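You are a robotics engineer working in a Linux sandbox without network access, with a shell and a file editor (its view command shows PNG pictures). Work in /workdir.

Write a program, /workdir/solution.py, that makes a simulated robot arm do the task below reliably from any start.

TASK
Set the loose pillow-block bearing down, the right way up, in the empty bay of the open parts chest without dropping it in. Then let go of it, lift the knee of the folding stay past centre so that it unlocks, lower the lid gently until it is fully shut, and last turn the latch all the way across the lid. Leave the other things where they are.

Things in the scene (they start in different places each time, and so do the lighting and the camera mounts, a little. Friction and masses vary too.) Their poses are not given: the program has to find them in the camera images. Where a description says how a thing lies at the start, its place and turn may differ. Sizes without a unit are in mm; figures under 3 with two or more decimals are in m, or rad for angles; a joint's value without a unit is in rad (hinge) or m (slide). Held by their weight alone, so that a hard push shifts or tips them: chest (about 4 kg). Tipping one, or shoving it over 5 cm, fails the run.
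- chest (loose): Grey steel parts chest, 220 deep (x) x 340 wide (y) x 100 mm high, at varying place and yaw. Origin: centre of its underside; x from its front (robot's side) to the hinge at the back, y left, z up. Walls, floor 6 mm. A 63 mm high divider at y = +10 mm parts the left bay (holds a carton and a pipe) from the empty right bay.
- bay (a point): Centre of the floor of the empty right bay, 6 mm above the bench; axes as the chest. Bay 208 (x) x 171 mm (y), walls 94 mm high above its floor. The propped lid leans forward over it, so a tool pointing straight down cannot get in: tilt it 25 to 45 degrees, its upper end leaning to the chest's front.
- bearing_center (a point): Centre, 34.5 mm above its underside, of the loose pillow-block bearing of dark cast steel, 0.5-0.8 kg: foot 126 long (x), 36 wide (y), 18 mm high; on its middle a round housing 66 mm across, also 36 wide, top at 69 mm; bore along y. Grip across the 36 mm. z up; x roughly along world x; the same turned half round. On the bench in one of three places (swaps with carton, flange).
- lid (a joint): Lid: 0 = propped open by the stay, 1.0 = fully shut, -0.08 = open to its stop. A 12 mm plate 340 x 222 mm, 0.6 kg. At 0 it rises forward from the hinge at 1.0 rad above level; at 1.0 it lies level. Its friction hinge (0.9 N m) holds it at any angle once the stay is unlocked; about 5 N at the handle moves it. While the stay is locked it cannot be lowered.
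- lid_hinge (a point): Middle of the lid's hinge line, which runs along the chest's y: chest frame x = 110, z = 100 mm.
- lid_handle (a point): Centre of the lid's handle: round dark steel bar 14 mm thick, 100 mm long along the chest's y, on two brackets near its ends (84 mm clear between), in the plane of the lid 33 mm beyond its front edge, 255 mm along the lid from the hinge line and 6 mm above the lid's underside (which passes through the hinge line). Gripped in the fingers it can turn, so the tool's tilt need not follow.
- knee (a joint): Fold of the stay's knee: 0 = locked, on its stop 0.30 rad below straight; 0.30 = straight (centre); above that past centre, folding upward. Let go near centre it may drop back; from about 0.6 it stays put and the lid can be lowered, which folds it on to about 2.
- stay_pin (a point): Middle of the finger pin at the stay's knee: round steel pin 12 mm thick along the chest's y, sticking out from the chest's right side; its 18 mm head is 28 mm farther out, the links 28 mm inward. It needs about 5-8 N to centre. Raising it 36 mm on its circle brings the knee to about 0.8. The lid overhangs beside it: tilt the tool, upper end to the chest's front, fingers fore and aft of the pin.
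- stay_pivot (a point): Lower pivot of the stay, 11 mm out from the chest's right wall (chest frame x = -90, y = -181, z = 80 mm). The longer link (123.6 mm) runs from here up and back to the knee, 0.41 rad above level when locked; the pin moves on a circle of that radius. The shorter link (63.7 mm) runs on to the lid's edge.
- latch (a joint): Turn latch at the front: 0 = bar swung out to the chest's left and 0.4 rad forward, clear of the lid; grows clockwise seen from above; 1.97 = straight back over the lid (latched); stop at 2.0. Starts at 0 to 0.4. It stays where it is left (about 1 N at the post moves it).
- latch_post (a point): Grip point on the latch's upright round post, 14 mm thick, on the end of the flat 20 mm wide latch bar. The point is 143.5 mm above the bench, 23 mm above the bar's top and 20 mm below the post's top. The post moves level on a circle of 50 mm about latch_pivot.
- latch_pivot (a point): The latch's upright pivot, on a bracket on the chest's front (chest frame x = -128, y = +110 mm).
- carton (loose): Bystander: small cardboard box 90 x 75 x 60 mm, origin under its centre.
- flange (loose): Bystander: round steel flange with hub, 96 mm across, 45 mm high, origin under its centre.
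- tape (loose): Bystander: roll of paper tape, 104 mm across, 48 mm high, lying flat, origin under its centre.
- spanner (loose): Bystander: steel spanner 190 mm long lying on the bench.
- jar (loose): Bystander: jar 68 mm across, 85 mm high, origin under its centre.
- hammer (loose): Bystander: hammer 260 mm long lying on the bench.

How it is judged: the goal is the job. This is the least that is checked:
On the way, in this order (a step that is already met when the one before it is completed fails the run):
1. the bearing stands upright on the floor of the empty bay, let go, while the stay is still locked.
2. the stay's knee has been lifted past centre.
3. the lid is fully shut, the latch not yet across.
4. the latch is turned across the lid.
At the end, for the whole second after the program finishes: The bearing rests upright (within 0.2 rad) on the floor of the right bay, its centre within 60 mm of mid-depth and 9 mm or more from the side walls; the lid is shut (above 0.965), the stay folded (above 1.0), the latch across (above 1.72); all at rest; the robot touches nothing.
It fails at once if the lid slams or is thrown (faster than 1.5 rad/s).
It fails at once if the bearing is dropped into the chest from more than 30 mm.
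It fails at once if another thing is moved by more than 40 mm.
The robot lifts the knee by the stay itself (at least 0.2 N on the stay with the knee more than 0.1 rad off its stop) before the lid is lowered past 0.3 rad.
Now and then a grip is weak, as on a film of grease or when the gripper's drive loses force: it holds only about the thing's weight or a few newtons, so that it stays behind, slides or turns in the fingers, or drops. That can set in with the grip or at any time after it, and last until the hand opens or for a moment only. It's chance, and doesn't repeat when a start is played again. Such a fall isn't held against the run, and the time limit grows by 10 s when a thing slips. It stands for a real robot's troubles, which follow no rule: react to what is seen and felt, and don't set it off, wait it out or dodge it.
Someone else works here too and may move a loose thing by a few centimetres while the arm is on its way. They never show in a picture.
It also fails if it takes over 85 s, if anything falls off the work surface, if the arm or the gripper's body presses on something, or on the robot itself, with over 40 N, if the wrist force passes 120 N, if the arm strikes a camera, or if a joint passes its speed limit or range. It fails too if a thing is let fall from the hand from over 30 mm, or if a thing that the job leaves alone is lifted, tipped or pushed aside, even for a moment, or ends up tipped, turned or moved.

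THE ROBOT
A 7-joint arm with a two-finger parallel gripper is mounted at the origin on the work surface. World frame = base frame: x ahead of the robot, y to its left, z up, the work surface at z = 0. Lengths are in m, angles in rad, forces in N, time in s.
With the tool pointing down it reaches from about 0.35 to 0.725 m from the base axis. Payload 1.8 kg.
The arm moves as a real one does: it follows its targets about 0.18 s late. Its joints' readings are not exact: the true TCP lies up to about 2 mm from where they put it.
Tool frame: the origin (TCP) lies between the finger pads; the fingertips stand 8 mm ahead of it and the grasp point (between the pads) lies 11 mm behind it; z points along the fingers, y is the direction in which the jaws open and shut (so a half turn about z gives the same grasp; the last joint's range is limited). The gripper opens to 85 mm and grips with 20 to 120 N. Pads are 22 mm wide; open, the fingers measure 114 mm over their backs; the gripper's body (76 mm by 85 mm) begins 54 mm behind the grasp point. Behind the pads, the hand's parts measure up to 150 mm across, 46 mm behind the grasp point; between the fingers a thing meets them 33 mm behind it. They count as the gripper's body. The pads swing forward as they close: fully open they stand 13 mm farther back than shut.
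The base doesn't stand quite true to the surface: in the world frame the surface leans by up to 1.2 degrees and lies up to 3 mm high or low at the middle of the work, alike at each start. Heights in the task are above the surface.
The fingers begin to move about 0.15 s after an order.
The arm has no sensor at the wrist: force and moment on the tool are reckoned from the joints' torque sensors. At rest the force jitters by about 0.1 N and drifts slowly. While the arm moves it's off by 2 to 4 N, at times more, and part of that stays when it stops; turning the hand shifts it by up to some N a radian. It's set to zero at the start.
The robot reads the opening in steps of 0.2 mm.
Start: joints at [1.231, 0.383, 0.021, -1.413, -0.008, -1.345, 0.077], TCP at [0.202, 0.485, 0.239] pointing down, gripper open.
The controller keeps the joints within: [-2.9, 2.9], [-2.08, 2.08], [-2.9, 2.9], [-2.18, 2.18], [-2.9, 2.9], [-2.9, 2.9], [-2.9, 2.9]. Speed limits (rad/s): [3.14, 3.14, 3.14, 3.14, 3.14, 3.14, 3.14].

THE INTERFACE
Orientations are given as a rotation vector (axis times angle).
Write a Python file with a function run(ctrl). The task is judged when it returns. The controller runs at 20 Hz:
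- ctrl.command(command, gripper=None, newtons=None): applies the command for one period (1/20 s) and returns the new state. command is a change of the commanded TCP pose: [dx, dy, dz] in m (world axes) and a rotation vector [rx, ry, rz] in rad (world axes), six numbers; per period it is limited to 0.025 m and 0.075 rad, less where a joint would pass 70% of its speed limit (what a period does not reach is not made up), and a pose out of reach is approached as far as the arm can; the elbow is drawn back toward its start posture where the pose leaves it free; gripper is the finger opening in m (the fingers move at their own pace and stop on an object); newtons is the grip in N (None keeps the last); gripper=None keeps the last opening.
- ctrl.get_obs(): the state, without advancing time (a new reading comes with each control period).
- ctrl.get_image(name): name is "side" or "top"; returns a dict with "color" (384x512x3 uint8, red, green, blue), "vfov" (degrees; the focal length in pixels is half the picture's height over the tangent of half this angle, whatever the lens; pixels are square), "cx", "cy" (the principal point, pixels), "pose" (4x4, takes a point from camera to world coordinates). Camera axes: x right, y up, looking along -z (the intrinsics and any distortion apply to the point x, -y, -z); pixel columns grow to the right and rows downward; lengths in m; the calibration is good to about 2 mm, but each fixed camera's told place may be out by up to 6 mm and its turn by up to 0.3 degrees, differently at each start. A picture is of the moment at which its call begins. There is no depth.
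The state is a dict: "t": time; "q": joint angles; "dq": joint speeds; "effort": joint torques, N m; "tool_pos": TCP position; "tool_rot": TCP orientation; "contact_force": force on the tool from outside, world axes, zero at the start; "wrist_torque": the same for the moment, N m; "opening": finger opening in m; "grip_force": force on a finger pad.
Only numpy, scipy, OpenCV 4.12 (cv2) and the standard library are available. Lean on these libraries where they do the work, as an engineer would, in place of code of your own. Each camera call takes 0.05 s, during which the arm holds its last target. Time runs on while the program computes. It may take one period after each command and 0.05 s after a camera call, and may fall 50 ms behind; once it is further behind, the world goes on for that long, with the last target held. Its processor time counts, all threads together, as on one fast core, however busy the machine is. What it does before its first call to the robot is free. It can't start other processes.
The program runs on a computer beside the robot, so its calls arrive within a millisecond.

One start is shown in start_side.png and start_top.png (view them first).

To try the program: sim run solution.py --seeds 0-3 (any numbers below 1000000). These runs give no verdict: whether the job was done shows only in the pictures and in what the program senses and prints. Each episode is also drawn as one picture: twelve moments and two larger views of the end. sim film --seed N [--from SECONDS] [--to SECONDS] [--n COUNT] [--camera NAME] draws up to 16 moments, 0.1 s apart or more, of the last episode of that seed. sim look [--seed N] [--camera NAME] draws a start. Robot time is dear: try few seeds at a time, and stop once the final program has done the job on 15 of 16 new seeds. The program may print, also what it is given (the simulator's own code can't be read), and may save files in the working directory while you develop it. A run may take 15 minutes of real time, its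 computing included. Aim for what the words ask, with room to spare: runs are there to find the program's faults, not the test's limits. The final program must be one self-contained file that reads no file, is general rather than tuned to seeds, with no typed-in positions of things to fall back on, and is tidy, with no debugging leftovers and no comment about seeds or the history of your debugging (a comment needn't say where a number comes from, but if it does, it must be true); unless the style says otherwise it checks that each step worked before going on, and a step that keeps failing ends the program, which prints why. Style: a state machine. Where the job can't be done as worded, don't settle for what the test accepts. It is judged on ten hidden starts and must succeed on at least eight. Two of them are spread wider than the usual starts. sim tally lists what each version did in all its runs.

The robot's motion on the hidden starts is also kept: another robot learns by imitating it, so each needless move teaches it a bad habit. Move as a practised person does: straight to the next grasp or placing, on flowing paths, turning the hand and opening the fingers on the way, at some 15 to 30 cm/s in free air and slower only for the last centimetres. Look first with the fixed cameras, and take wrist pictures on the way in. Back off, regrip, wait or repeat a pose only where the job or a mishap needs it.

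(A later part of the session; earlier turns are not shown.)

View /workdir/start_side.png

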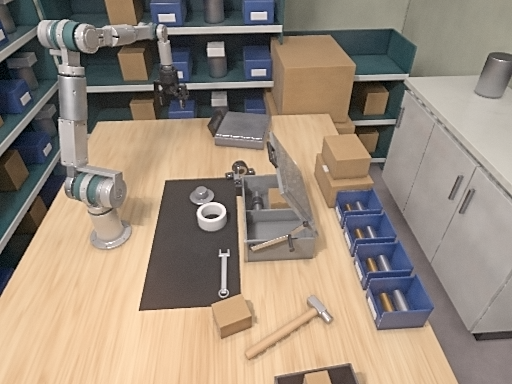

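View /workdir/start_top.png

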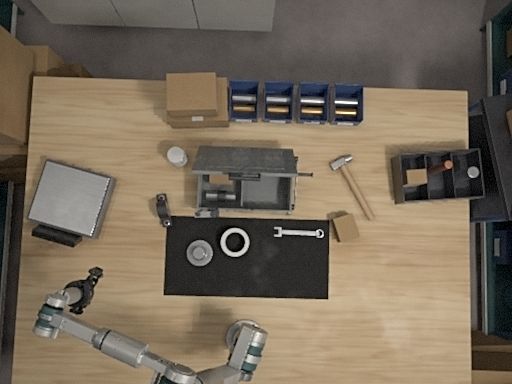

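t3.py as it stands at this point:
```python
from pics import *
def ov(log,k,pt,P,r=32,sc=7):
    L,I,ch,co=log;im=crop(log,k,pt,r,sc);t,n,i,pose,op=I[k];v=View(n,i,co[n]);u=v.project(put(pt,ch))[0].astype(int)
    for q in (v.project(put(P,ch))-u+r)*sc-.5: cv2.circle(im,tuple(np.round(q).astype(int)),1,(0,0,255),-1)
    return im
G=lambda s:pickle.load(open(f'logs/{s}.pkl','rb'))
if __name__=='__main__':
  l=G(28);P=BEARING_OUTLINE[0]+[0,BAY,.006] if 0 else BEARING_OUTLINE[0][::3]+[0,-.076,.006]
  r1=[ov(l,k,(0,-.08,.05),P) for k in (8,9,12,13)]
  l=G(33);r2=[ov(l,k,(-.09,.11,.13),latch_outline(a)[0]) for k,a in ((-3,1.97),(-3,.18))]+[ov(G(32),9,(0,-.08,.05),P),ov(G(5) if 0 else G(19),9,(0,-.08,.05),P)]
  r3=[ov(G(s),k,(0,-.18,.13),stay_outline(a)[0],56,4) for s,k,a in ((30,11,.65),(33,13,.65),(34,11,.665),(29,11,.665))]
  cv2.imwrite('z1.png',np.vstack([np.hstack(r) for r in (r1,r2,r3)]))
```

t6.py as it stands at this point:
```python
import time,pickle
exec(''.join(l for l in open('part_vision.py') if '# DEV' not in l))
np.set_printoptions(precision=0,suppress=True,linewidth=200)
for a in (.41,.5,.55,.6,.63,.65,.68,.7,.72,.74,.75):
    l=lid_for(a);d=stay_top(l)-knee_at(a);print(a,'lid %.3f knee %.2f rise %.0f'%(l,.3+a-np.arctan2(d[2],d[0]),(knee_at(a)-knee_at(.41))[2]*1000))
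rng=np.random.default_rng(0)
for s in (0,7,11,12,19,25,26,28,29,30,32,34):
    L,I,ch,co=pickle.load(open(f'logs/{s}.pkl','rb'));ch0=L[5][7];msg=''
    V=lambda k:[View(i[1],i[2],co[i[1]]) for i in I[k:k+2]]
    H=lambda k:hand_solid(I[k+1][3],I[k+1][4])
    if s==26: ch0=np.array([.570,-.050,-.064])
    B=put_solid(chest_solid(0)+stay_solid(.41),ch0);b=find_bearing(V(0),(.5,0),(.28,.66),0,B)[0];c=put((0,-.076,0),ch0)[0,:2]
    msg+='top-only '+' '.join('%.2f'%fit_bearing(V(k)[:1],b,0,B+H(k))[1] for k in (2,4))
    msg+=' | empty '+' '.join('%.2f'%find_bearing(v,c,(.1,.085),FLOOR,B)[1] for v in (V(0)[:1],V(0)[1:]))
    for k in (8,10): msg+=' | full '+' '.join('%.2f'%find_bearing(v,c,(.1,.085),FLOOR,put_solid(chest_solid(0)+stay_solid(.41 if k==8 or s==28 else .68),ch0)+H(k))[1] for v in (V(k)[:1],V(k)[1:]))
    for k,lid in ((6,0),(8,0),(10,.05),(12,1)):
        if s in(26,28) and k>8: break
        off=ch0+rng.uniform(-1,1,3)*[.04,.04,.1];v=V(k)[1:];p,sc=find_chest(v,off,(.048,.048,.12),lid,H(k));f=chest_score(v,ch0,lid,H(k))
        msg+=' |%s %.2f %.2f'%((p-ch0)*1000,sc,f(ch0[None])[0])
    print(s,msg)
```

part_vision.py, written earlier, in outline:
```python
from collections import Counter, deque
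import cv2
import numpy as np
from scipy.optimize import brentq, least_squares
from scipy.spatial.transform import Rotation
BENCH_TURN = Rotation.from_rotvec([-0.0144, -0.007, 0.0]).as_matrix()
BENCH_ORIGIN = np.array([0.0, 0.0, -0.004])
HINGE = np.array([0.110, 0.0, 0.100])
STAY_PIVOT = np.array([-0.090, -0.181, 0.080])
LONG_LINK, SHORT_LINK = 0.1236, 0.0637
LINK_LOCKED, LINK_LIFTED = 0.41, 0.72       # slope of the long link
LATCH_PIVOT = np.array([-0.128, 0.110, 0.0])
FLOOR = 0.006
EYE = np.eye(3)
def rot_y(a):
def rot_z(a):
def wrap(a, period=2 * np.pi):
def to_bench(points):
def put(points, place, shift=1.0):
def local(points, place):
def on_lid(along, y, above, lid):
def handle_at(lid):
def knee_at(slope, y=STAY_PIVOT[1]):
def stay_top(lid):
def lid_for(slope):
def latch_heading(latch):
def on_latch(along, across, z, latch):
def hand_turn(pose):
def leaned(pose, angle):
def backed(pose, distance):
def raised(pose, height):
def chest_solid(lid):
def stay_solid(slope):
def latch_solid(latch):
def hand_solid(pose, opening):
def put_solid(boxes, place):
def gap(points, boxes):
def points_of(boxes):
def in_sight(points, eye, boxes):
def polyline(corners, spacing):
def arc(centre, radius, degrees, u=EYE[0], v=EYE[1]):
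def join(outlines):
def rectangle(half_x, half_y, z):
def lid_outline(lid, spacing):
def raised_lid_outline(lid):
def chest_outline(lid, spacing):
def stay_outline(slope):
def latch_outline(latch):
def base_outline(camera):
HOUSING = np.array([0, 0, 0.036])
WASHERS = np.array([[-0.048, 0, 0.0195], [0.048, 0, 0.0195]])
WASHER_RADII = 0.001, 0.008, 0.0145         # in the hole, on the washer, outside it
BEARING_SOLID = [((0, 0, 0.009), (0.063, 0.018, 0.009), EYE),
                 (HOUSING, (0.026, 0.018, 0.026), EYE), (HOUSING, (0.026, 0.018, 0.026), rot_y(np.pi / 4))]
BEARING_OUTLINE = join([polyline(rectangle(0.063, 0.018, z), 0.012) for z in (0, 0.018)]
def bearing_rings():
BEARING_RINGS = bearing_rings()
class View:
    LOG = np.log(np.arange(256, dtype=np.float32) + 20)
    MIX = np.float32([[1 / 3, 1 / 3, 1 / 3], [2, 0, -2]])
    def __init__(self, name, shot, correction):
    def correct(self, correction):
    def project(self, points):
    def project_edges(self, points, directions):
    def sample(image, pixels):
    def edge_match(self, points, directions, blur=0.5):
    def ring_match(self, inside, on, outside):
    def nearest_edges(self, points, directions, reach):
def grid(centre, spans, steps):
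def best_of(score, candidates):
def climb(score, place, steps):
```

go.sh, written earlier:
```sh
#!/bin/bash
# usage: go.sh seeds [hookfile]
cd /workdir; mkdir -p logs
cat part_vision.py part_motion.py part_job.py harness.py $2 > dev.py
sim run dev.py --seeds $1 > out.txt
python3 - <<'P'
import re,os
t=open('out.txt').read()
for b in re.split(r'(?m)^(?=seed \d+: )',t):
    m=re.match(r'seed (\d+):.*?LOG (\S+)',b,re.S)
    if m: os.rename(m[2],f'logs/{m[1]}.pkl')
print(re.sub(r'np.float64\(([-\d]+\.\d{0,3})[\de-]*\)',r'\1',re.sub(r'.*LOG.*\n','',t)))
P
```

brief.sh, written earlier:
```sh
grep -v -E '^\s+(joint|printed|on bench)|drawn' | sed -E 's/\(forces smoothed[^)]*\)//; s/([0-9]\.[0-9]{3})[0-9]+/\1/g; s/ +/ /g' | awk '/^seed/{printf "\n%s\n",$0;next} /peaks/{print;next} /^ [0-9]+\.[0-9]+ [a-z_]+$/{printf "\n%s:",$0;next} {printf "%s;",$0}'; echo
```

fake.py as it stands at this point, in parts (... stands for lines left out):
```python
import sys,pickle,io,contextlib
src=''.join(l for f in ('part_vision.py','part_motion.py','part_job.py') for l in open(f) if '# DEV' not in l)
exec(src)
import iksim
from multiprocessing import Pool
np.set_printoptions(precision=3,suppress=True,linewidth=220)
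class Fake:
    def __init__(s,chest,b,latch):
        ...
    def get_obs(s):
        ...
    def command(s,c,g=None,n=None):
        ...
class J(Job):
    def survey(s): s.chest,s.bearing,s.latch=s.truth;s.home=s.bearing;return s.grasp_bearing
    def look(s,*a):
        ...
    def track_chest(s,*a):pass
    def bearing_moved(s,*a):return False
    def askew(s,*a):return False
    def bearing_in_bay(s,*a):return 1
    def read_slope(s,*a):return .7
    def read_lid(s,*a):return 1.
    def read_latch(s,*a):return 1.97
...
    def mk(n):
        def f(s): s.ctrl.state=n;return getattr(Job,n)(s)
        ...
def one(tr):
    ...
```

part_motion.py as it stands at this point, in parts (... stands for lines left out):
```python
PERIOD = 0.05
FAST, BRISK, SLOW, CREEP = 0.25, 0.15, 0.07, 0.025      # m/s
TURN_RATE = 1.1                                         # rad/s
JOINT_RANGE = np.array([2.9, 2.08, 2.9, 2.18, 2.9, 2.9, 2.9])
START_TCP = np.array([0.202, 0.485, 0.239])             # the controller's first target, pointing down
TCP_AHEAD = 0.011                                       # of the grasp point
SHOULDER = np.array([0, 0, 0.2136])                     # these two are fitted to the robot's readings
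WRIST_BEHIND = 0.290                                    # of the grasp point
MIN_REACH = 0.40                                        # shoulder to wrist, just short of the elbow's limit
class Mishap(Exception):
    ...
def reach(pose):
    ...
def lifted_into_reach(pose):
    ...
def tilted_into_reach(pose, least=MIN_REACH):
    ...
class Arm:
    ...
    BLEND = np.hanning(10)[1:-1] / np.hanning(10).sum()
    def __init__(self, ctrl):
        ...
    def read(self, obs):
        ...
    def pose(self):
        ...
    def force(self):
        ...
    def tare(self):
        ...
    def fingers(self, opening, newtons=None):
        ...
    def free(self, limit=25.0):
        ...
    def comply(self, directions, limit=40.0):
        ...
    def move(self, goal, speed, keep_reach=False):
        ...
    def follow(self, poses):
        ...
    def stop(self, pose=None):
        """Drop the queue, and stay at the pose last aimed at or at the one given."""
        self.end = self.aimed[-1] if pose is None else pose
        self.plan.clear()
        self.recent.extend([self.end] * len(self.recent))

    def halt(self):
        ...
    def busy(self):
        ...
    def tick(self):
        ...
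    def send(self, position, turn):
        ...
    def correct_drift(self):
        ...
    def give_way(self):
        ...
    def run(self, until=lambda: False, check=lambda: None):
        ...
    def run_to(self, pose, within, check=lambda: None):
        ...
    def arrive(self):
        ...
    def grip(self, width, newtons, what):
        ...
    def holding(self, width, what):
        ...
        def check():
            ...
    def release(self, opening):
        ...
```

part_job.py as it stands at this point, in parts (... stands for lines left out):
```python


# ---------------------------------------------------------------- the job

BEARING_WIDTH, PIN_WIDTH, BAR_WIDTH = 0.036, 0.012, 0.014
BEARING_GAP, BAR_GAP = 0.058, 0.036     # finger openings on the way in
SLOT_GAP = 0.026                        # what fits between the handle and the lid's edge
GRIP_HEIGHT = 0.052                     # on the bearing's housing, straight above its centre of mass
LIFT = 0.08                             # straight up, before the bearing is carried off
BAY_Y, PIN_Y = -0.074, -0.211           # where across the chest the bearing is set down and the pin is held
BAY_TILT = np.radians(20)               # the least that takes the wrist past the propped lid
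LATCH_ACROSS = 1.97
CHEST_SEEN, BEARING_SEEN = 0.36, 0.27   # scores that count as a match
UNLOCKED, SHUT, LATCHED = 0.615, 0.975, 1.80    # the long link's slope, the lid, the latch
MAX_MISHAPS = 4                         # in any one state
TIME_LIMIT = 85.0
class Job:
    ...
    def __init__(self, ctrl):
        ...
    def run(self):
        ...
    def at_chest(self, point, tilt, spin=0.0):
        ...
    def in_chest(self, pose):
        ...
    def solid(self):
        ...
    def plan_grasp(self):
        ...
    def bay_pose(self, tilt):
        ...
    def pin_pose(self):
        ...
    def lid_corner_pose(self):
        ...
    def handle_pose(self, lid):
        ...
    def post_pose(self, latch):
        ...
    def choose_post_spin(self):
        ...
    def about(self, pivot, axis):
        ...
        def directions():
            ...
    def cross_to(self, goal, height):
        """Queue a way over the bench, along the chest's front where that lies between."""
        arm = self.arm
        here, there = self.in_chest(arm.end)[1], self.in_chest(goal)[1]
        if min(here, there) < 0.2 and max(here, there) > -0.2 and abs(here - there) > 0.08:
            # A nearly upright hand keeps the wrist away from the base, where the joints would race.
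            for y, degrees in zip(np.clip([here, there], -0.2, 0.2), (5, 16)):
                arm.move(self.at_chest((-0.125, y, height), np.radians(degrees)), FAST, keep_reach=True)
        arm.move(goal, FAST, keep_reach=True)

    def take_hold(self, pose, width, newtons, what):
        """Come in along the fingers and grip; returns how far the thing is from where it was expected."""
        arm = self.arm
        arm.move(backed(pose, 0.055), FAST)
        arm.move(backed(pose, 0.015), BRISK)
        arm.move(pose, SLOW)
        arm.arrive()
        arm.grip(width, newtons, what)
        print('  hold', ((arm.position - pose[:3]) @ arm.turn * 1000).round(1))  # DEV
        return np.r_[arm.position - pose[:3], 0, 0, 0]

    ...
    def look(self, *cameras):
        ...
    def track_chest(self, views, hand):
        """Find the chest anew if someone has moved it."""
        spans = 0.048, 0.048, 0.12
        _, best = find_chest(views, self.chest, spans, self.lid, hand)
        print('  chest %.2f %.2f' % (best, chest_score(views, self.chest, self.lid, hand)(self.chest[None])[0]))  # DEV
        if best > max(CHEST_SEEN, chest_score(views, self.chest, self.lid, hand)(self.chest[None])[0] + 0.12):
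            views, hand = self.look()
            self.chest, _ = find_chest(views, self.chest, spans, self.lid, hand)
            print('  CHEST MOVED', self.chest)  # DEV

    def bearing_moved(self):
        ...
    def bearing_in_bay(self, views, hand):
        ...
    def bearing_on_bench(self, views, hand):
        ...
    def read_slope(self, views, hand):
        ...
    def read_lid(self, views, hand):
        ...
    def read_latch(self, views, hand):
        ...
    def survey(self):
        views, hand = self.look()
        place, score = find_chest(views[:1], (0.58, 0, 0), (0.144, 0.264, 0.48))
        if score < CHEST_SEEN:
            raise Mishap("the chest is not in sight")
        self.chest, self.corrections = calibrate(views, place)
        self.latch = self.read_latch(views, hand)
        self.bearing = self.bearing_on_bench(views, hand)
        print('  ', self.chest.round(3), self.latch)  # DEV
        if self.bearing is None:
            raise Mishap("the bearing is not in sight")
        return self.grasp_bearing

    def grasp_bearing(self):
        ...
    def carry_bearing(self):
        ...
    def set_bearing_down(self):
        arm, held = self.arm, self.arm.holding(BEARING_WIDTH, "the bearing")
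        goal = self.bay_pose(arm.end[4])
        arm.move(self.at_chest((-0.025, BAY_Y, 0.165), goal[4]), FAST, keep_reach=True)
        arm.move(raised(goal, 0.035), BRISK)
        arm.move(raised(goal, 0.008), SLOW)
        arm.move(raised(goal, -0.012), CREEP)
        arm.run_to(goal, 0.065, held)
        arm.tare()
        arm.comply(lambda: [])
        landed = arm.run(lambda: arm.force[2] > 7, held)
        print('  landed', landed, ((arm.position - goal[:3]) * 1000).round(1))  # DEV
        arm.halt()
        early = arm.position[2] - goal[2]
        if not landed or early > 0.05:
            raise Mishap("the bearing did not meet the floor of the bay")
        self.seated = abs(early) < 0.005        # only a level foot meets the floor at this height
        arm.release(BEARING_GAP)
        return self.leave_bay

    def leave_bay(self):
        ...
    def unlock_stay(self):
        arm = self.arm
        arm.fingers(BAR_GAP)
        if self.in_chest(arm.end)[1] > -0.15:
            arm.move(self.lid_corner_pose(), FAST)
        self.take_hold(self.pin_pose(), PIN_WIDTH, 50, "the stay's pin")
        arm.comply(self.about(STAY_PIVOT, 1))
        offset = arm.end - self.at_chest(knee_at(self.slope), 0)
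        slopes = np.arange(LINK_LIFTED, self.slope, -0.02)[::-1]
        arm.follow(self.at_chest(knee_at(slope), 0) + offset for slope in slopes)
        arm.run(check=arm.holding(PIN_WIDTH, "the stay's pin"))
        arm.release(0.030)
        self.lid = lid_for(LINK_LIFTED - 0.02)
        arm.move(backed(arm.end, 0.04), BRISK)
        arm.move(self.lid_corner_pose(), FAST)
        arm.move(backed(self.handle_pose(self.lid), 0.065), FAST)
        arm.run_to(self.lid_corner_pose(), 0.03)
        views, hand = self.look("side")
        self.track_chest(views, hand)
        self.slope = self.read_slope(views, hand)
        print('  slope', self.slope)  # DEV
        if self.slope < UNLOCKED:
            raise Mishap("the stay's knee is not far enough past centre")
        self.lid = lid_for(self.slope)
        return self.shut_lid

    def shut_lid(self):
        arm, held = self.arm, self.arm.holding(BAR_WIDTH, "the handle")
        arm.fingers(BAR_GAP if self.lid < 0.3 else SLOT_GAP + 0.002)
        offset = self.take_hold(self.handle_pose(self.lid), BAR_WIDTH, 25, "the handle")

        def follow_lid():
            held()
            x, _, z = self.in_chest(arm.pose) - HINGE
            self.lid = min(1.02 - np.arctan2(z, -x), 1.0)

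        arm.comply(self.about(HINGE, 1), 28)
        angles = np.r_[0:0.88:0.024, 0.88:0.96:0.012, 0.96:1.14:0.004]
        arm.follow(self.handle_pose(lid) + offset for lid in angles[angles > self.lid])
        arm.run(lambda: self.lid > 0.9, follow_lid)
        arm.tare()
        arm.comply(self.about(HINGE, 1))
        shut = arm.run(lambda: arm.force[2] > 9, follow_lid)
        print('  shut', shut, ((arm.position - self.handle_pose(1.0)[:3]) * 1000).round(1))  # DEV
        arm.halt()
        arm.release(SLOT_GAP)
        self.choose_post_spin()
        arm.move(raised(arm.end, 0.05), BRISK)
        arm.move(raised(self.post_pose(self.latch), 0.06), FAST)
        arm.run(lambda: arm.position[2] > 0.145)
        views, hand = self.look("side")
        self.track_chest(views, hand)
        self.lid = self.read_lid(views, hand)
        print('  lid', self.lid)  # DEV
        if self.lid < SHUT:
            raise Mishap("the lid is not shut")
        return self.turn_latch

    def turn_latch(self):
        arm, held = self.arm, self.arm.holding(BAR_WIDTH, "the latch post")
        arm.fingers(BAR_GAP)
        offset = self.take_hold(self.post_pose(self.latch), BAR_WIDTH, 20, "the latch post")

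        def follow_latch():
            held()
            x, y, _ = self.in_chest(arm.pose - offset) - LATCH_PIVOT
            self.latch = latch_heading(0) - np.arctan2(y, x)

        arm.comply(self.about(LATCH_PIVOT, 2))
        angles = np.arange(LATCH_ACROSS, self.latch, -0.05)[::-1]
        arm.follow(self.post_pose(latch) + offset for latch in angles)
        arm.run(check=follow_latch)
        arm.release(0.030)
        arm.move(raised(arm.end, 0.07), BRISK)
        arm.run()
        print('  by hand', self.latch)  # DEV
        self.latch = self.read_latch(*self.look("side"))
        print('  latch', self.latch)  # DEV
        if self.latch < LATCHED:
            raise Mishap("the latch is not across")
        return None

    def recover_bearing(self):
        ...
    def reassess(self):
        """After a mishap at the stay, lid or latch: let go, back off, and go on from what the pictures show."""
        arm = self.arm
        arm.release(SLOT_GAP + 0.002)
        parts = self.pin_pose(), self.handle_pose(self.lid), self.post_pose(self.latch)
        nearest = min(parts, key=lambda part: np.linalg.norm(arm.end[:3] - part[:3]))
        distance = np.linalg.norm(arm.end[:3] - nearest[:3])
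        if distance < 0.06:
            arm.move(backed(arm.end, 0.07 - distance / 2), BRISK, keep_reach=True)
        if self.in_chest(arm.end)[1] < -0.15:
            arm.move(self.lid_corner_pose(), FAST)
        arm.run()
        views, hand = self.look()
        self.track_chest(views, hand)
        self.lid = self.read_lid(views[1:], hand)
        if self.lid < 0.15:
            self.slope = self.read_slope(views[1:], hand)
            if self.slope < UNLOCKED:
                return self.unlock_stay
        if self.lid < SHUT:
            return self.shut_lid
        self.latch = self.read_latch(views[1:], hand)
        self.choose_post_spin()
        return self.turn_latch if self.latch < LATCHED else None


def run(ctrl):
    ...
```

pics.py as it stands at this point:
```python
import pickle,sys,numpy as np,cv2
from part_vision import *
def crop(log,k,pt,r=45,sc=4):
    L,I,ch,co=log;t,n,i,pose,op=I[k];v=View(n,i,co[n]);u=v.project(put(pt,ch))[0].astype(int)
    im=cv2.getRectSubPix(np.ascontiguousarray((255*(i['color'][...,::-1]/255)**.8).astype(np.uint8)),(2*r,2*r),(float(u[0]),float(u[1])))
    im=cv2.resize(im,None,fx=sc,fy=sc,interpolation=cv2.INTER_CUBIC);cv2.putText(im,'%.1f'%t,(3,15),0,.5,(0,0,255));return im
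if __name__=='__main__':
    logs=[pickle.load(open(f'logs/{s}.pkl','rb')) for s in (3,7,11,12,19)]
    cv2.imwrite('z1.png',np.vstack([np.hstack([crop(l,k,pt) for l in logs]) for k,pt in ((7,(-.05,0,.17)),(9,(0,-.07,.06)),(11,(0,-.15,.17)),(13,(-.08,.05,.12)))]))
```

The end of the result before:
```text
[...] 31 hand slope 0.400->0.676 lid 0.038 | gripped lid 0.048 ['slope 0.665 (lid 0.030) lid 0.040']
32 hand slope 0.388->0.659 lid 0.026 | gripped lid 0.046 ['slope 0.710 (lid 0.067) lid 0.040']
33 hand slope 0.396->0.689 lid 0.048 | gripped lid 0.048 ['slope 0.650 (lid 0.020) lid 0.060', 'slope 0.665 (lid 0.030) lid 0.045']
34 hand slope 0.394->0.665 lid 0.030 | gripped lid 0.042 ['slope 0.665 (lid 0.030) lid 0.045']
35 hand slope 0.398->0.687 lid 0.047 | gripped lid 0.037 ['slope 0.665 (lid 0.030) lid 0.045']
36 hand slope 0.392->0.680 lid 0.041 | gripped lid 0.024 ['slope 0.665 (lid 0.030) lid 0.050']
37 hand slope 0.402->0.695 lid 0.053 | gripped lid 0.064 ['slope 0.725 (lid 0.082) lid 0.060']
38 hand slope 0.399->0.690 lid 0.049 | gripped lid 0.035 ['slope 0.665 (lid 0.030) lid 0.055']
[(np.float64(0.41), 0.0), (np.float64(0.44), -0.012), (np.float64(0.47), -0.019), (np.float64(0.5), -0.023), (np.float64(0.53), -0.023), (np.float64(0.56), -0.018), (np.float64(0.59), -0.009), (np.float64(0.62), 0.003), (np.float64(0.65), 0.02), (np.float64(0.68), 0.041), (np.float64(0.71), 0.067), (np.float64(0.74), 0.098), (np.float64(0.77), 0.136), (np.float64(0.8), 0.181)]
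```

```bash
cd /workdir; cat > t6.py <<'E'
from t3 import *
import io,contextlib
rows=[]
for s in (3,8,24,25,26,27,29,30,31,32,33,34,35,36,37,38,28):
    l=G(s);L,I,ch,co=l
    ks=[k for k in range(len(I)) if I[k][1]=='side' and I[k][0]>20 and local(I[k][3][:3],ch)[2]>.2 and abs(local(I[k][3][:3],ch)[1]-.11)<.03 and local(I[k][3][:3],ch)[0]>-.1]
    if not ks: continue
    k=ks[0];t,n,i,pose,o=I[k];v=View(n,i,co[n]);hand=hand_solid(pose,o)
    sc=[]
    for a in (0.2,.6,1.0,1.3,1.5,1.6,1.7,1.8,1.9,1.97):
        p,d=latch_outline(a);p=put(p,ch);sh=in_sight(p,v.eye,hand);sc.append((v.edge_match(p[None],put(d,ch,0)[None])*sh).sum()/max(sh.sum(),.4*len(p)))
    print(s,ch.round(2),np.round(sc,2),sh.mean().round(2))
    if s in (36,33,35,38): rows.append(np.hstack([crop(l,k,(-.09,.11,.13),32,7),ov(l,k,(-.09,.11,.13),latch_outline(1.96)[0]),ov(l,k,(-.09,.11,.13),latch_outline(1.67)[0])]))
cv2.imwrite('z1.png',np.vstack(rows[:3]))
E
python3 t6.py
```

View /workdir/z1.png

```text
3 [ 0.55 -0.04  0.03] [0.2  0.25 0.17 0.15 0.12 0.17 0.34 0.43 0.6  0.61] 1.0
8 [ 0.51  0.   -0.13] [0.04 0.11 0.22 0.13 0.21 0.23 0.24 0.32 0.39 0.42] 1.0
24 [0.53 0.02 0.01] [0.04 0.06 0.16 0.18 0.14 0.27 0.42 0.57 0.64 0.62] 1.0
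25 [ 0.6  -0.09 -0.04] [0.19 0.17 0.1  0.07 0.05 0.17 0.27 0.33 0.45 0.47] 1.0
26 [ 0.56 -0.05 -0.11] [0.27 0.24 0.17 0.1  0.02 0.07 0.19 0.33 0.44 0.46] 1.0
27 [ 0.56 -0.04 -0.06] [0.09 0.06 0.09 0.14 0.11 0.14 0.23 0.35 0.43 0.47] 1.0
29 [ 0.53 -0.01 -0.07] [0.11 0.22 0.27 0.13 0.25 0.28 0.32 0.39 0.5  0.63] 1.0
30 [ 0.59 -0.03 -0.03] [0.2  0.09 0.02 0.11 0.03 0.15 0.26 0.35 0.43 0.53] 1.0
31 [ 0.56 -0.02 -0.  ] [0.08 0.19 0.18 0.06 0.07 0.15 0.25 0.37 0.48 0.53] 1.0
32 [ 0.54  0.   -0.05] [0.03 0.1  0.08 0.14 0.21 0.26 0.32 0.37 0.51 0.56] 1.0
33 [ 0.57 -0.07 -0.07] [0.5  0.33 0.11 0.12 0.02 0.02 0.11 0.3  0.43 0.46] 1.0
34 [ 0.55 -0.    0.04] [0.01 0.16 0.1  0.06 0.04 0.1  0.17 0.28 0.43 0.45] 1.0
35 [ 0.6  -0.09  0.13] [0.36 0.37 0.04 0.1  0.05 0.04 0.16 0.31 0.42 0.49] 1.0
36 [ 0.57  0.16 -0.03] [0.05 0.13 0.14 0.23 0.22 0.36 0.39 0.38 0.37 0.35] 1.0
37 [0.58 0.02 0.11] [0.16 0.16 0.15 0.14 0.1  0.16 0.24 0.37 0.46 0.49] 1.0
38 [ 0.59 -0.14  0.04] [0.35 0.38 0.07 0.07 0.01 0.08 0.19 0.3  0.44 0.53] 1.0
28 [ 0.54  0.13 -0.14] [0.09 0.19 0.19 0.13 0.13 0.17 0.29 0.47 0.52 0.52] 1.0
```

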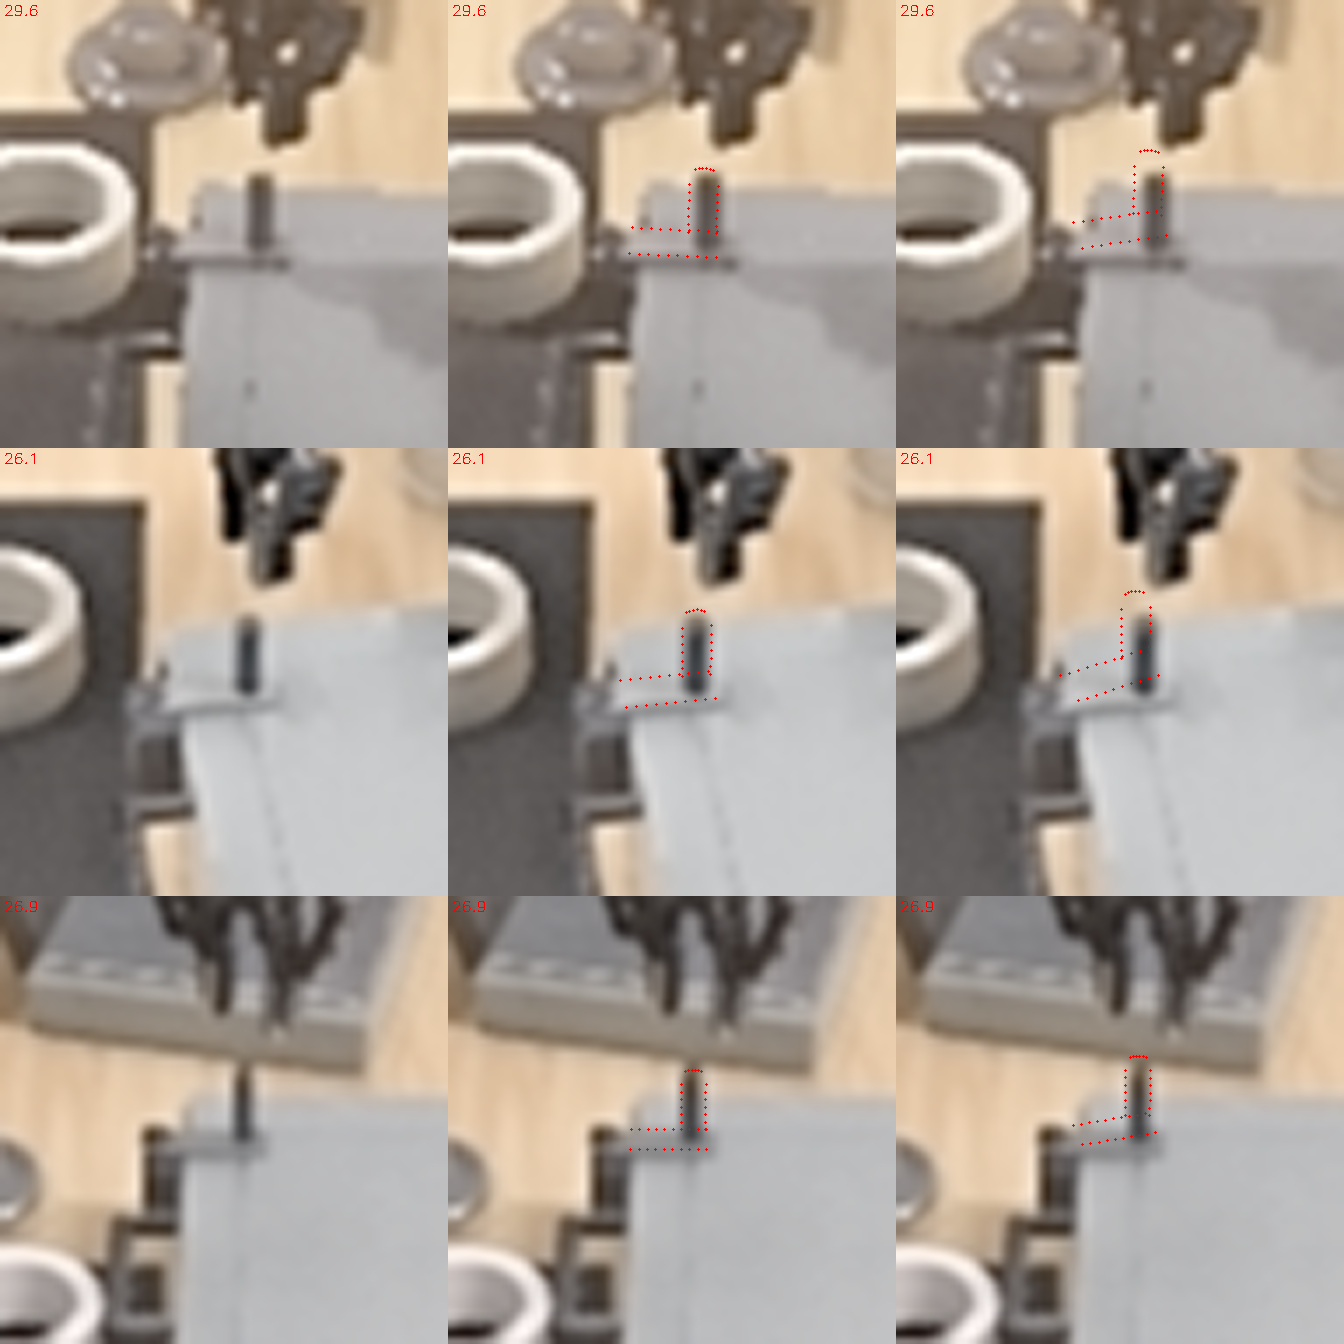

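```bash
cd /workdir; python3 - <<'E'
import re
j=open('part_job.py').read(); m=open('part_motion.py').read()
def rep(s,a,b):
    assert s.count(a)==1,(a,s.count(a)); return s.replace(a,b)
m=rep(m,'''        self.end = self.aimed[-1] if pose is None else pose
''','''        self.end = self.aimed[-1] = self.aimed[-1] if pose is None else pose
''')
j=rep(j,'''BEARING_GAP, BAR_GAP = 0.058, 0.036     # finger openings on the way in
''','''BEARING_GAP, BAR_GAP, HANDLE_GAP = 0.058, 0.036, 0.048      # finger openings on the way in
''')
j=rep(j,'''        arm.run(check=arm.holding(PIN_WIDTH, "the stay's pin"))
        arm.release(0.030)
        self.lid = lid_for(LINK_LIFTED - 0.02)
''','''        arm.run(check=arm.holding(PIN_WIDTH, "the stay's pin"))
        x, _, z = self.in_chest(arm.pose - offset) - STAY_PIVOT
        self.slope = np.arctan2(z, x)
        self.lid = lid_for(self.slope)
        print('  by hand %.3f %.3f' % (self.slope, self.lid))  # DEV
        arm.release(0.030)
''')
j=rep(j,'''        self.slope = self.read_slope(views, hand)
        print('  slope', self.slope)  # DEV
        if self.slope < UNLOCKED:
            raise Mishap("the stay's knee is not far enough past centre")
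        self.lid = lid_for(self.slope)
''','''        if self.read_slope(views, hand) < UNLOCKED:
            raise Mishap("the stay's knee is not far enough past centre")
''')
j=rep(j,"arm.fingers(BAR_GAP if self.lid < 0.3 else SLOT_GAP + 0.002)","arm.fingers(np.interp(self.lid, (0.15, 0.5), (HANDLE_GAP, SLOT_GAP + 0.002)))")
j=rep(j,"shut = arm.run(lambda: arm.force[2] > 9, follow_lid)\n        print('  shut', shut, ","arm.run(lambda: arm.force[2] > 9, follow_lid)\n        print('  shut', len(arm.plan), ")
j=rep(j,'''        self.latch = self.read_latch(*self.look("side"))
        print('  latch', self.latch)  # DEV
        if self.latch < LATCHED:
''','''        seen = self.read_latch(*self.look("side"))      # coarse: at the last, the post moves toward the camera
        print('  latch', seen)  # DEV
        if self.latch < LATCHED or seen < self.latch - 0.4:
''')
j=rep(j,'''        arm.release(SLOT_GAP + 0.002)
        parts''','''        arm.release(max(arm.opening, SLOT_GAP + 0.002))
        arm.free(45)
        parts''')
j=rep(j,'''        arm.run()
        views, hand = self.look()
        self.track_chest(views, hand)
        self.lid = self.read_lid(views[1:], hand)
''','''        arm.run()
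        arm.tare()
        arm.free()
        views, hand = self.look()
        self.track_chest(views, hand)
        self.lid = self.read_lid(views[1:], hand)
''')
open('part_job.py','w').write(j); open('part_motion.py','w').write(m)
E
cat > hook1.py <<'E'
def HOOK(s,ctrl,g,n):
    # fake slips: once per grip, let the fingers go slack for a moment
    j=s.job; a=j.arm; o=a.obs; H=s.__dict__.setdefault('H',{})
    if j.chest is None: return g,n
    p=j.in_chest(a.pose); t=o['t']
    def slip(name,cond,op,dur):
        if name not in H and cond: H[name]=t; print('   FAKE',name,round(t,2))
        return op if name in H and t<H[name]+dur and g==0 else None
    for r in (slip('bearing',g==0 and .034<a.opening<.039 and o['grip_force']>40 and a.aimed[-1][2]>.056,.040,.9),
              slip('handle',g==0 and a.opening<.017 and .3<j.lid<.6,.05,.7),
              slip('post',g==0 and a.opening<.017 and j.lid>.9 and .7<j.latch<1.2,.05,.7)):
        if r: return r,n
    return g,n
E
./go.sh 33,36 | bash brief.sh;  ./go.sh 39 hook1.py | bash brief.sh
```

```text

seed 33: ran (28.88 s, 0.43 s of it while the program computed)
 peaks : {'wrist_N': 21.28, 'joint_speed': 0.39}; upsets: ['bearing was moved 18 mm at 4.0 s']

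 0.00 survey: [ 0.573 -0.072 -0.073] 0.24;
 0.00 grasp_bearing: grasp [ 0.48 -0.31 0.05 0.35 0.47 -0.48] 24; bearing [ 6. 4. -40.] 0.06; MOVED [19. 2. 12.] 0.55;
 4.31 grasp_bearing: grasp [ 0.5 -0.31 0.05 0.37 0.47 -0.48] 24; bearing [ 0. 1. 10.] 0.44; bearing [-1. 1. 20.] 0.43;
 6.23 carry_bearing: chest 0.49 0.48;
 7.68 set_bearing_down: landed True [ 1.4 -1.4 3.1];
 9.83 leave_bay: chest 0.50 0.49;
 10.98 unlock_stay: hold [1.1 1.2 1.3]; by hand 0.686 0.046; chest 0.51 0.50;
 16.03 shut_lid: hold [ 1.8 1.4 -0.4]; shut 24 [-3.3 -2. -0.1]; chest 0.50 0.49; lid 1.0;
 22.33 turn_latch: hold [ 1.8 1.4 -0.2]; by hand 1.965; latch 1.975; Done: the bearing is in the bay, the lid is shut and the latch is across.;
seed 36: ran (28.17 s, 0.47 s of it while the program computed)
 peaks : {'wrist_N': 24.47, 'joint_speed': 0.6}

 0.00 survey: [ 0.571 0.161 -0.031] 0.03;
 0.00 grasp_bearing: grasp [0.56 0.42 0.05 0.49 0.52 0. ] 30; bearing [ 0. -1. 0.] 0.51; bearing [ 0. -1. 0.] 0.47;
 3.73 carry_bearing: chest 0.55 0.55;
 5.97 set_bearing_down: landed True [ 1.4 -1.7 -0.1];
 8.22 leave_bay: chest 0.57 0.57;
 9.38 unlock_stay: hold [ 0.5 -0.2 2.4]; by hand 0.688 0.048; chest 0.53 0.52;
 14.47 shut_lid: hold [ 1.9 -0.2 0.2]; shut 22 [-2.2 -1.8 -0.6]; chest 0.56 0.54; lid 0.99;
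 20.82 turn_latch: hold [0.4 2. 0.7]; by hand 1.964; latch 1.674; Done: the bearing is in the bay, the lid is shut and the latch is across.;2 run;;

seed 39: stopped at 23.39 s: the arm or the gripper's body pressed on something with over 40 N (gripper body on lid_c1) (23.39 s, 0.33 s of it while the program computed)
 peaks : {'wrist_N': 12.5, 'joint_speed': 0.42}

 0.00 survey: [ 0.593 -0.043 -0.058] 0.3;
 0.00 grasp_bearing: grasp [ 0.52 0.44 0.05 -0.31 0.52 0. ] 30; bearing [0. 2. 0.] 0.62; bearing [ 0. 3. -30.] 0.41;
 3.58 carry_bearing: FAKE bearing 3.73; carry_bearing: the bearing slipped out of the fingers;
 4.88 recover_bearing: chest 0.54 0.54;
 5.38 grasp_bearing: grasp [ 0.52 0.44 0.05 -0.31 0.52 0. ] 30; bearing [ 1. 2. -20.] 0.61; bearing [ 1. 4. -40.] 0.55;
 7.83 carry_bearing: chest 0.49 0.49;
 10.68 set_bearing_down: landed True [2.6 0.4 0.1];
 12.93 leave_bay: chest 0.53 0.50;
 14.03 unlock_stay: hold [0.3 0.7 1.7]; by hand 0.688 0.048; chest 0.51 0.50;
 19.13 shut_lid: hold [ 1.7 1.1 -0.2]; FAKE handle 22.18;1 run;;
```

```bash
cd /workdir; cat out.txt | tail -5; ls -t logs | head -3; sim film --seed 39 --from 21.8 --to 23.4 --n 12 --camera side
```

```text
    19.13 shut_lid
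      hold [ 1.7  1.1 -0.2]
       FAKE handle 22.18
seed 39 drawn, picture: /workdir/pics/film_57_39.png
1 run
33.pkl
36.pkl
37.pkl
picture: /workdir/pics/part_1_39.png
```

View /workdir/pics/part_1_39.png

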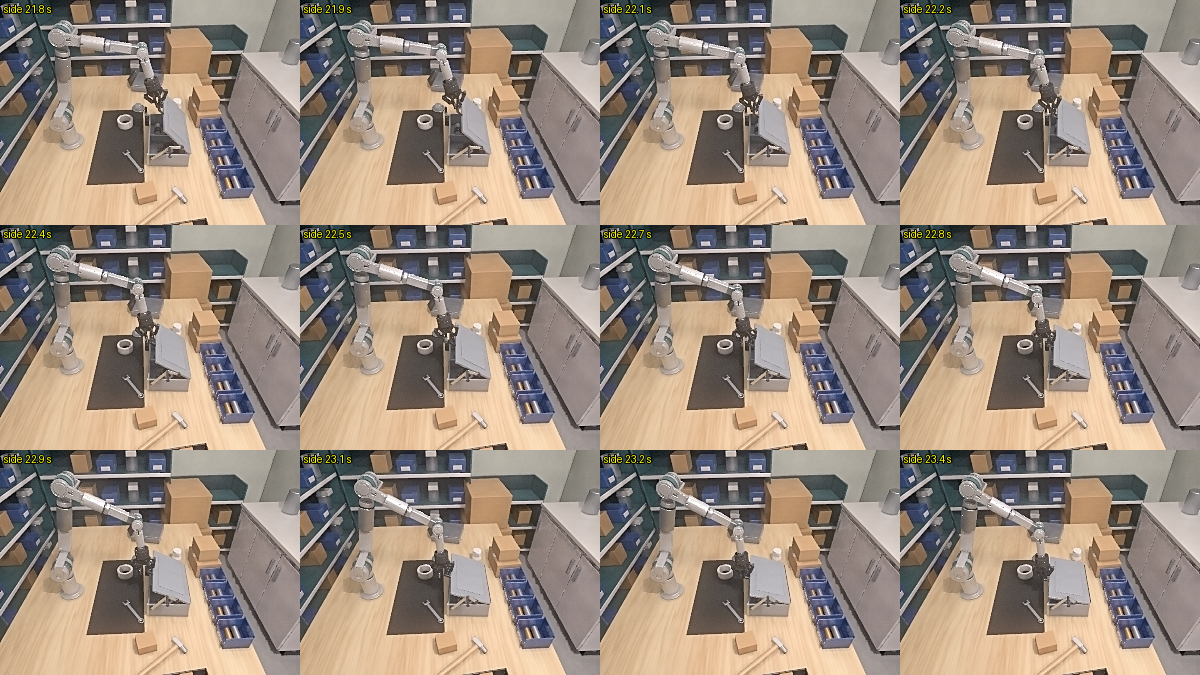

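```bash
cd /workdir; python3 - <<'E'
j=open('part_job.py').read()
def rep(s,a,b):
    assert s.count(a)==1,(a,s.count(a)); return s.replace(a,b)
j=rep(j,'''        arm, held = self.arm, self.arm.holding(BAR_WIDTH, "the handle")
''','''        arm = self.arm
''')
j=rep(j,'BAR_WIDTH, 25, "the handle")','BAR_WIDTH, 20, "the handle")')
j=rep(j,'''            held()
            x, _, z = self.in_chest(arm.pose) - HINGE
''','''            if abs(arm.opening - BAR_WIDTH) > 0.004:
                raise Mishap("the handle slid off the pads")
            x, _, z = self.in_chest(arm.pose) - HINGE
''')
j=rep(j,"0.96:1.14:0.004","0.96:1.06:0.004")
open('part_job.py','w').write(j)
E
cat > hook1.py <<'E'
def HOOK(s,ctrl,g,n):
    j=s.job; a=j.arm; o=a.obs; H=s.__dict__.setdefault('H',{})
    if j.chest is None: return g,n
    p=j.in_chest(a.pose); t=o['t']
    if 'handle' in H and t<H['handle']+2.5 and round(t*20)%2==0: print('    t%.2f op %.1f gf %.0f lid %.2f'%(t,a.opening*1000,o['grip_force'],j.lid),a.force.round(0))
    def slip(name,cond,op,dur):
        if name not in H and cond: H[name]=t; print('   FAKE',name,round(t,2))
        return op if name in H and t<H[name]+dur and g==0 else None
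    for r in (slip('handle',g==0 and a.opening<.017 and .45<j.lid<.6,.016,.5),
              slip('post',g==0 and a.opening<.017 and j.lid>.9 and .7<j.latch<1.2,.05,.7)):
        if r: return r,n
    return g,n
E
./go.sh 39 hook1.py | tail -62
```

```text
  printed:
    0.00 survey
        joint 0.30 score 0.52
      on bench [ 0.521  0.437 -0.313] 0.51
       [ 0.593 -0.043 -0.058] 0.3
    0.00 grasp_bearing
      grasp [ 0.52  0.44  0.05 -0.31  0.52  0.  ] 30
      bearing [0. 2. 0.] 0.62
      bearing [  0.   3. -30.] 0.41
    3.72 carry_bearing
      chest 0.50 0.49
    6.57 set_bearing_down
      landed True [ 1.7  0.8 -1.5]
    8.82 leave_bay
      chest 0.53 0.50
    9.92 unlock_stay
      hold [0.6 0.4 1.7]
      by hand 0.688 0.048
      chest 0.51 0.49
        joint 0.70 score 0.55
    15.02 shut_lid
      hold [ 2.   1.2 -0.4]
       FAKE handle 18.37
        t18.42 op 13.1 gf 24 lid 0.49 [-1.  2.  4.]
        t18.52 op 13.1 gf 24 lid 0.54 [-1.  1.  4.]
        t18.62 op 16.0 gf 1 lid 0.59 [3. 1. 3.]
        t18.72 op 16.0 gf 1 lid 0.64 [3. 2. 3.]
        t18.82 op 16.0 gf 0 lid 0.70 [ 2. -0.  2.]
        t18.92 op 16.0 gf 0 lid 0.74 [3. 1. 2.]
        t19.02 op 16.0 gf 0 lid 0.79 [ 3. -0.  1.]
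        t19.12 op 13.3 gf 22 lid 0.84 [2. 0. 2.]
        t19.22 op 13.3 gf 22 lid 0.87 [3. 2. 3.]
        t19.32 op 13.3 gf 22 lid 0.90 [-0. -0. -0.]
        t19.42 op 13.3 gf 22 lid 0.93 [-0. -1.  0.]
        t19.52 op 13.3 gf 22 lid 0.95 [-1. -1.  1.]
        t19.62 op 13.3 gf 22 lid 0.96 [-1. -1.  1.]
        t19.72 op 13.3 gf 22 lid 0.98 [-0. -1.  1.]
        t19.82 op 13.3 gf 22 lid 0.98 [-0. -2. -0.]
        t19.92 op 13.3 gf 22 lid 0.99 [-1. -2. -1.]
        t20.02 op 13.3 gf 22 lid 1.00 [-1. -2.  0.]
        t20.12 op 13.3 gf 22 lid 1.00 [-2. -2. -0.]
        t20.22 op 13.3 gf 22 lid 1.00 [-3. -2. -0.]
        t20.32 op 13.3 gf 22 lid 1.00 [-3. -2.  0.]
        t20.42 op 13.3 gf 22 lid 1.00 [-3. -2.  1.]
        t20.52 op 13.3 gf 23 lid 1.00 [-4. -1.  9.]
      shut 0 [-3.  -4.3 -5.8]
        t20.62 op 13.3 gf 24 lid 1.00 [-7.  1. 21.]
        t20.72 op 13.3 gf 23 lid 1.00 [-6.  0. 18.]
        t20.82 op 25.4 gf 0 lid 1.00 [  2.  -1. -11.]
      chest 0.54 0.54
        joint 1.00 score 0.51
      lid 1.0
    21.67 turn_latch
      hold [1.3 1.3 0. ]
       FAKE post 24.22
      by hand 1.8472733361468079
        joint 1.92 score 0.43
      latch 1.9172733361468084
    Done: the bearing is in the bay, the lid is shut and the latch is across.
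seed 39 drawn, picture: /workdir/pics/film_58_39.png
1 run
```

```bash
cd /workdir; sed -i 's/0.96:1.06:0.004/0.96:1.08:0.004/' part_job.py; cat > t7.py <<'E'
import pickle,numpy as np
from part_vision import *
for s in (27,28,29,30,31,32,33,34,35,36,37,38,39):
    L,I,ch,co=pickle.load(open(f'logs/{s}.pkl','rb'))
    P=np.array([local(l[4],ch) for l in L]); op=np.array([l[0]['opening'] for l in L]); F=np.array([np.linalg.norm(l[0]['contact_force']-l[6]) for l in L])
    g=np.array([l[2]==0 for l in L])
    print(s,[round(F[m].max()) if m.any() else None for m in (g&(op<.016)&(P[:,1]<-.18), g&(op<.017)&(abs(P[:,1])<.03)&(P[:,2]>.13), g&(op<.017)&(P[:,1]>.08))])
E
python3 t7.py
```

```text
27 [14, 10, 7]
28 [15, 12, 7]
29 [11, 14, 9]
30 [12, 12, 7]
31 [12, 10, 10]
32 [13, 10, 5]
33 [12, 13, 10]
34 [14, 12, 6]
35 [13, 11, 6]
36 [11, 13, 7]
37 [11, 12, 7]
38 [11, 11, 9]
39 [12, 12, 6]
```

```bash
cd /workdir; python3 - <<'E'
j=open('part_job.py').read()
a="arm.comply(self.about(LATCH_PIVOT, 2))"; assert a in j
j=j.replace(a,"arm.comply(self.about(LATCH_PIVOT, 2), 20)")
a='''        return self.turn_latch if self.latch < LATCHED else None
'''
assert a in j
open('part_job.py','w').write(j)
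E
cat part_vision.py part_motion.py part_job.py | grep -v '# DEV' > solution.py
python3 - <<'E'
import ast,re
src=open('/workdir/solution.py').read(); t=ast.parse(src)
names=set()
for n in ast.walk(t):
    if isinstance(n,(ast.FunctionDef,ast.ClassDef)): names.add(n.name)
    if isinstance(n,ast.Name) and isinstance(n.ctx,ast.Store): names.add(n.id)
    if isinstance(n,ast.Attribute) and isinstance(n.ctx,ast.Store): names.add(n.attr)
    if isinstance(n,ast.alias): names.add(n.asname or n.name)
print([x for x in names if len(re.findall(r'\b'+re.escape(x)+r'\b',src))<2])
for f in ast.walk(t):
    if isinstance(f,ast.FunctionDef):
        st={n.id for n in ast.walk(f) if isinstance(n,ast.Name) and isinstance(n.ctx,ast.Store)}|{a.arg for a in f.args.args}
        ld={n.id for n in ast.walk(f) if isinstance(n,ast.Name) and isinstance(n.ctx,ast.Load)}
        if st-ld-{'_','self'}: print(f.name,st-ld)
print(max(map(len,src.splitlines())),len(src.splitlines()))
E
sim run solution.py --seeds 100-103
```

```text
[]
115 1112
seed 100: ran (29.61 s, 0.51 s of it while the program computed)
  peaks (forces smoothed over 0.04 s; joint_speed as a share of its limit): {'wrist_N': 24.72, 'joint_speed': 0.56}
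  printed:
    Done: the bearing is in the bay, the lid is shut and the latch is across.
seed 101: ran (29.07 s, 0.42 s of it while the program computed)
  peaks (forces smoothed over 0.04 s; joint_speed as a share of its limit): {'wrist_N': 21.65, 'joint_speed': 0.47}
  printed:
    Done: the bearing is in the bay, the lid is shut and the latch is across.
seed 102: ran (28.23 s, 0.48 s of it while the program computed)
  peaks (forces smoothed over 0.04 s; joint_speed as a share of its limit): {'wrist_N': 23.23, 'joint_speed': 0.39}; upsets: ['bearing was moved 26 mm at 1.8 s']
  printed:
    Done: the bearing is in the bay, the lid is shut and the latch is across.
seed 103: ran (27.7 s, 0.5 s of it while the program computed)
  peaks (forces smoothed over 0.04 s; joint_speed as a share of its limit): {'wrist_N': 18.47, 'joint_speed': 0.31}; upsets: ['bearing was moved 18 mm at 1.6 s']
  printed:
    Done: the bearing is in the bay, the lid is shut and the latch is across.
seed 100 drawn, picture: /workdir/pics/film_62_100.png
seed 101 drawn, picture: /workdir/pics/film_62_101.png
seed 102 drawn, picture: /workdir/pics/film_62_102.png
seed 103 drawn, picture: /workdir/pics/film_62_103.png
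4 run
```

View /workdir/pics/film_62_100.png

```bash
cd /workdir; sim run solution.py --seeds 104-107 | sed -E 's/\(forces smoothed[^)]*\)//'
```

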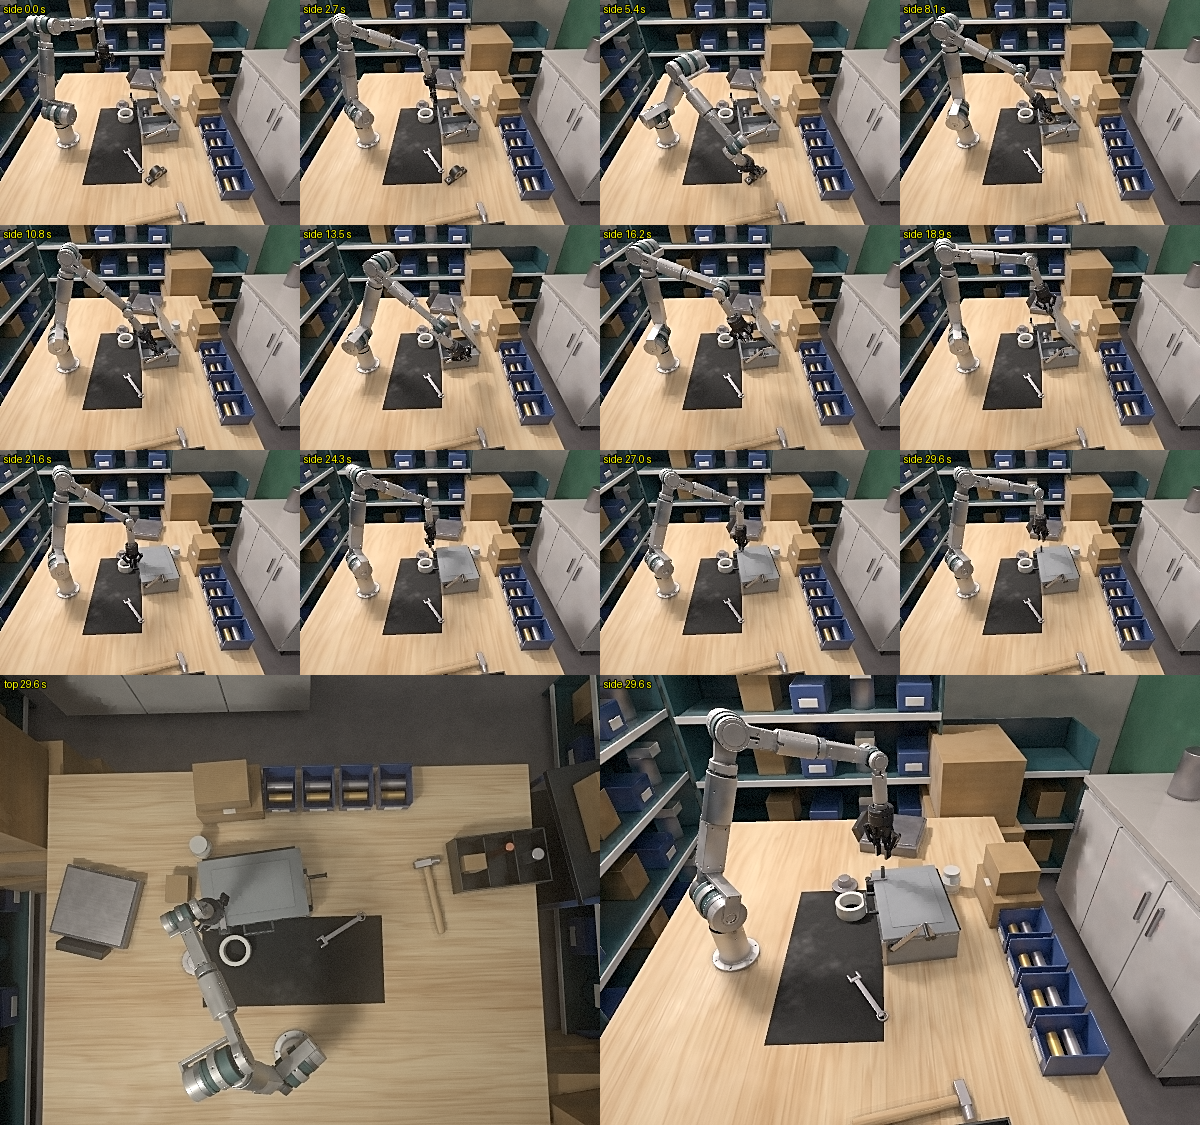

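```text
seed 104: ran (27.66 s, 0.31 s of it while the program computed)
  peaks : {'wrist_N': 20.99, 'joint_speed': 0.42}
  printed:
    Done: the bearing is in the bay, the lid is shut and the latch is across.
seed 105: ran (30.75 s, 0.25 s of it while the program computed)
  peaks : {'wrist_N': 24.39, 'joint_speed': 0.61}; upsets: ['bearing was moved 29 mm at 4.3 s']
  printed:
    Done: the bearing is in the bay, the lid is shut and the latch is across.
seed 106: ran (27.31 s, 0.36 s of it while the program computed)
  peaks : {'wrist_N': 21.15, 'joint_speed': 0.47}
  printed:
    Done: the bearing is in the bay, the lid is shut and the latch is across.
seed 107: ran (27.38 s, 0.23 s of it while the program computed)
  peaks : {'wrist_N': 21.48, 'joint_speed': 0.36}
  printed:
    Done: the bearing is in the bay, the lid is shut and the latch is across.
seed 104 drawn, picture: /workdir/pics/film_66_104.png
seed 105 drawn, picture: /workdir/pics/film_66_105.png
seed 106 drawn, picture: /workdir/pics/film_66_106.png
seed 107 drawn, picture: /workdir/pics/film_66_107.png
4 run
```

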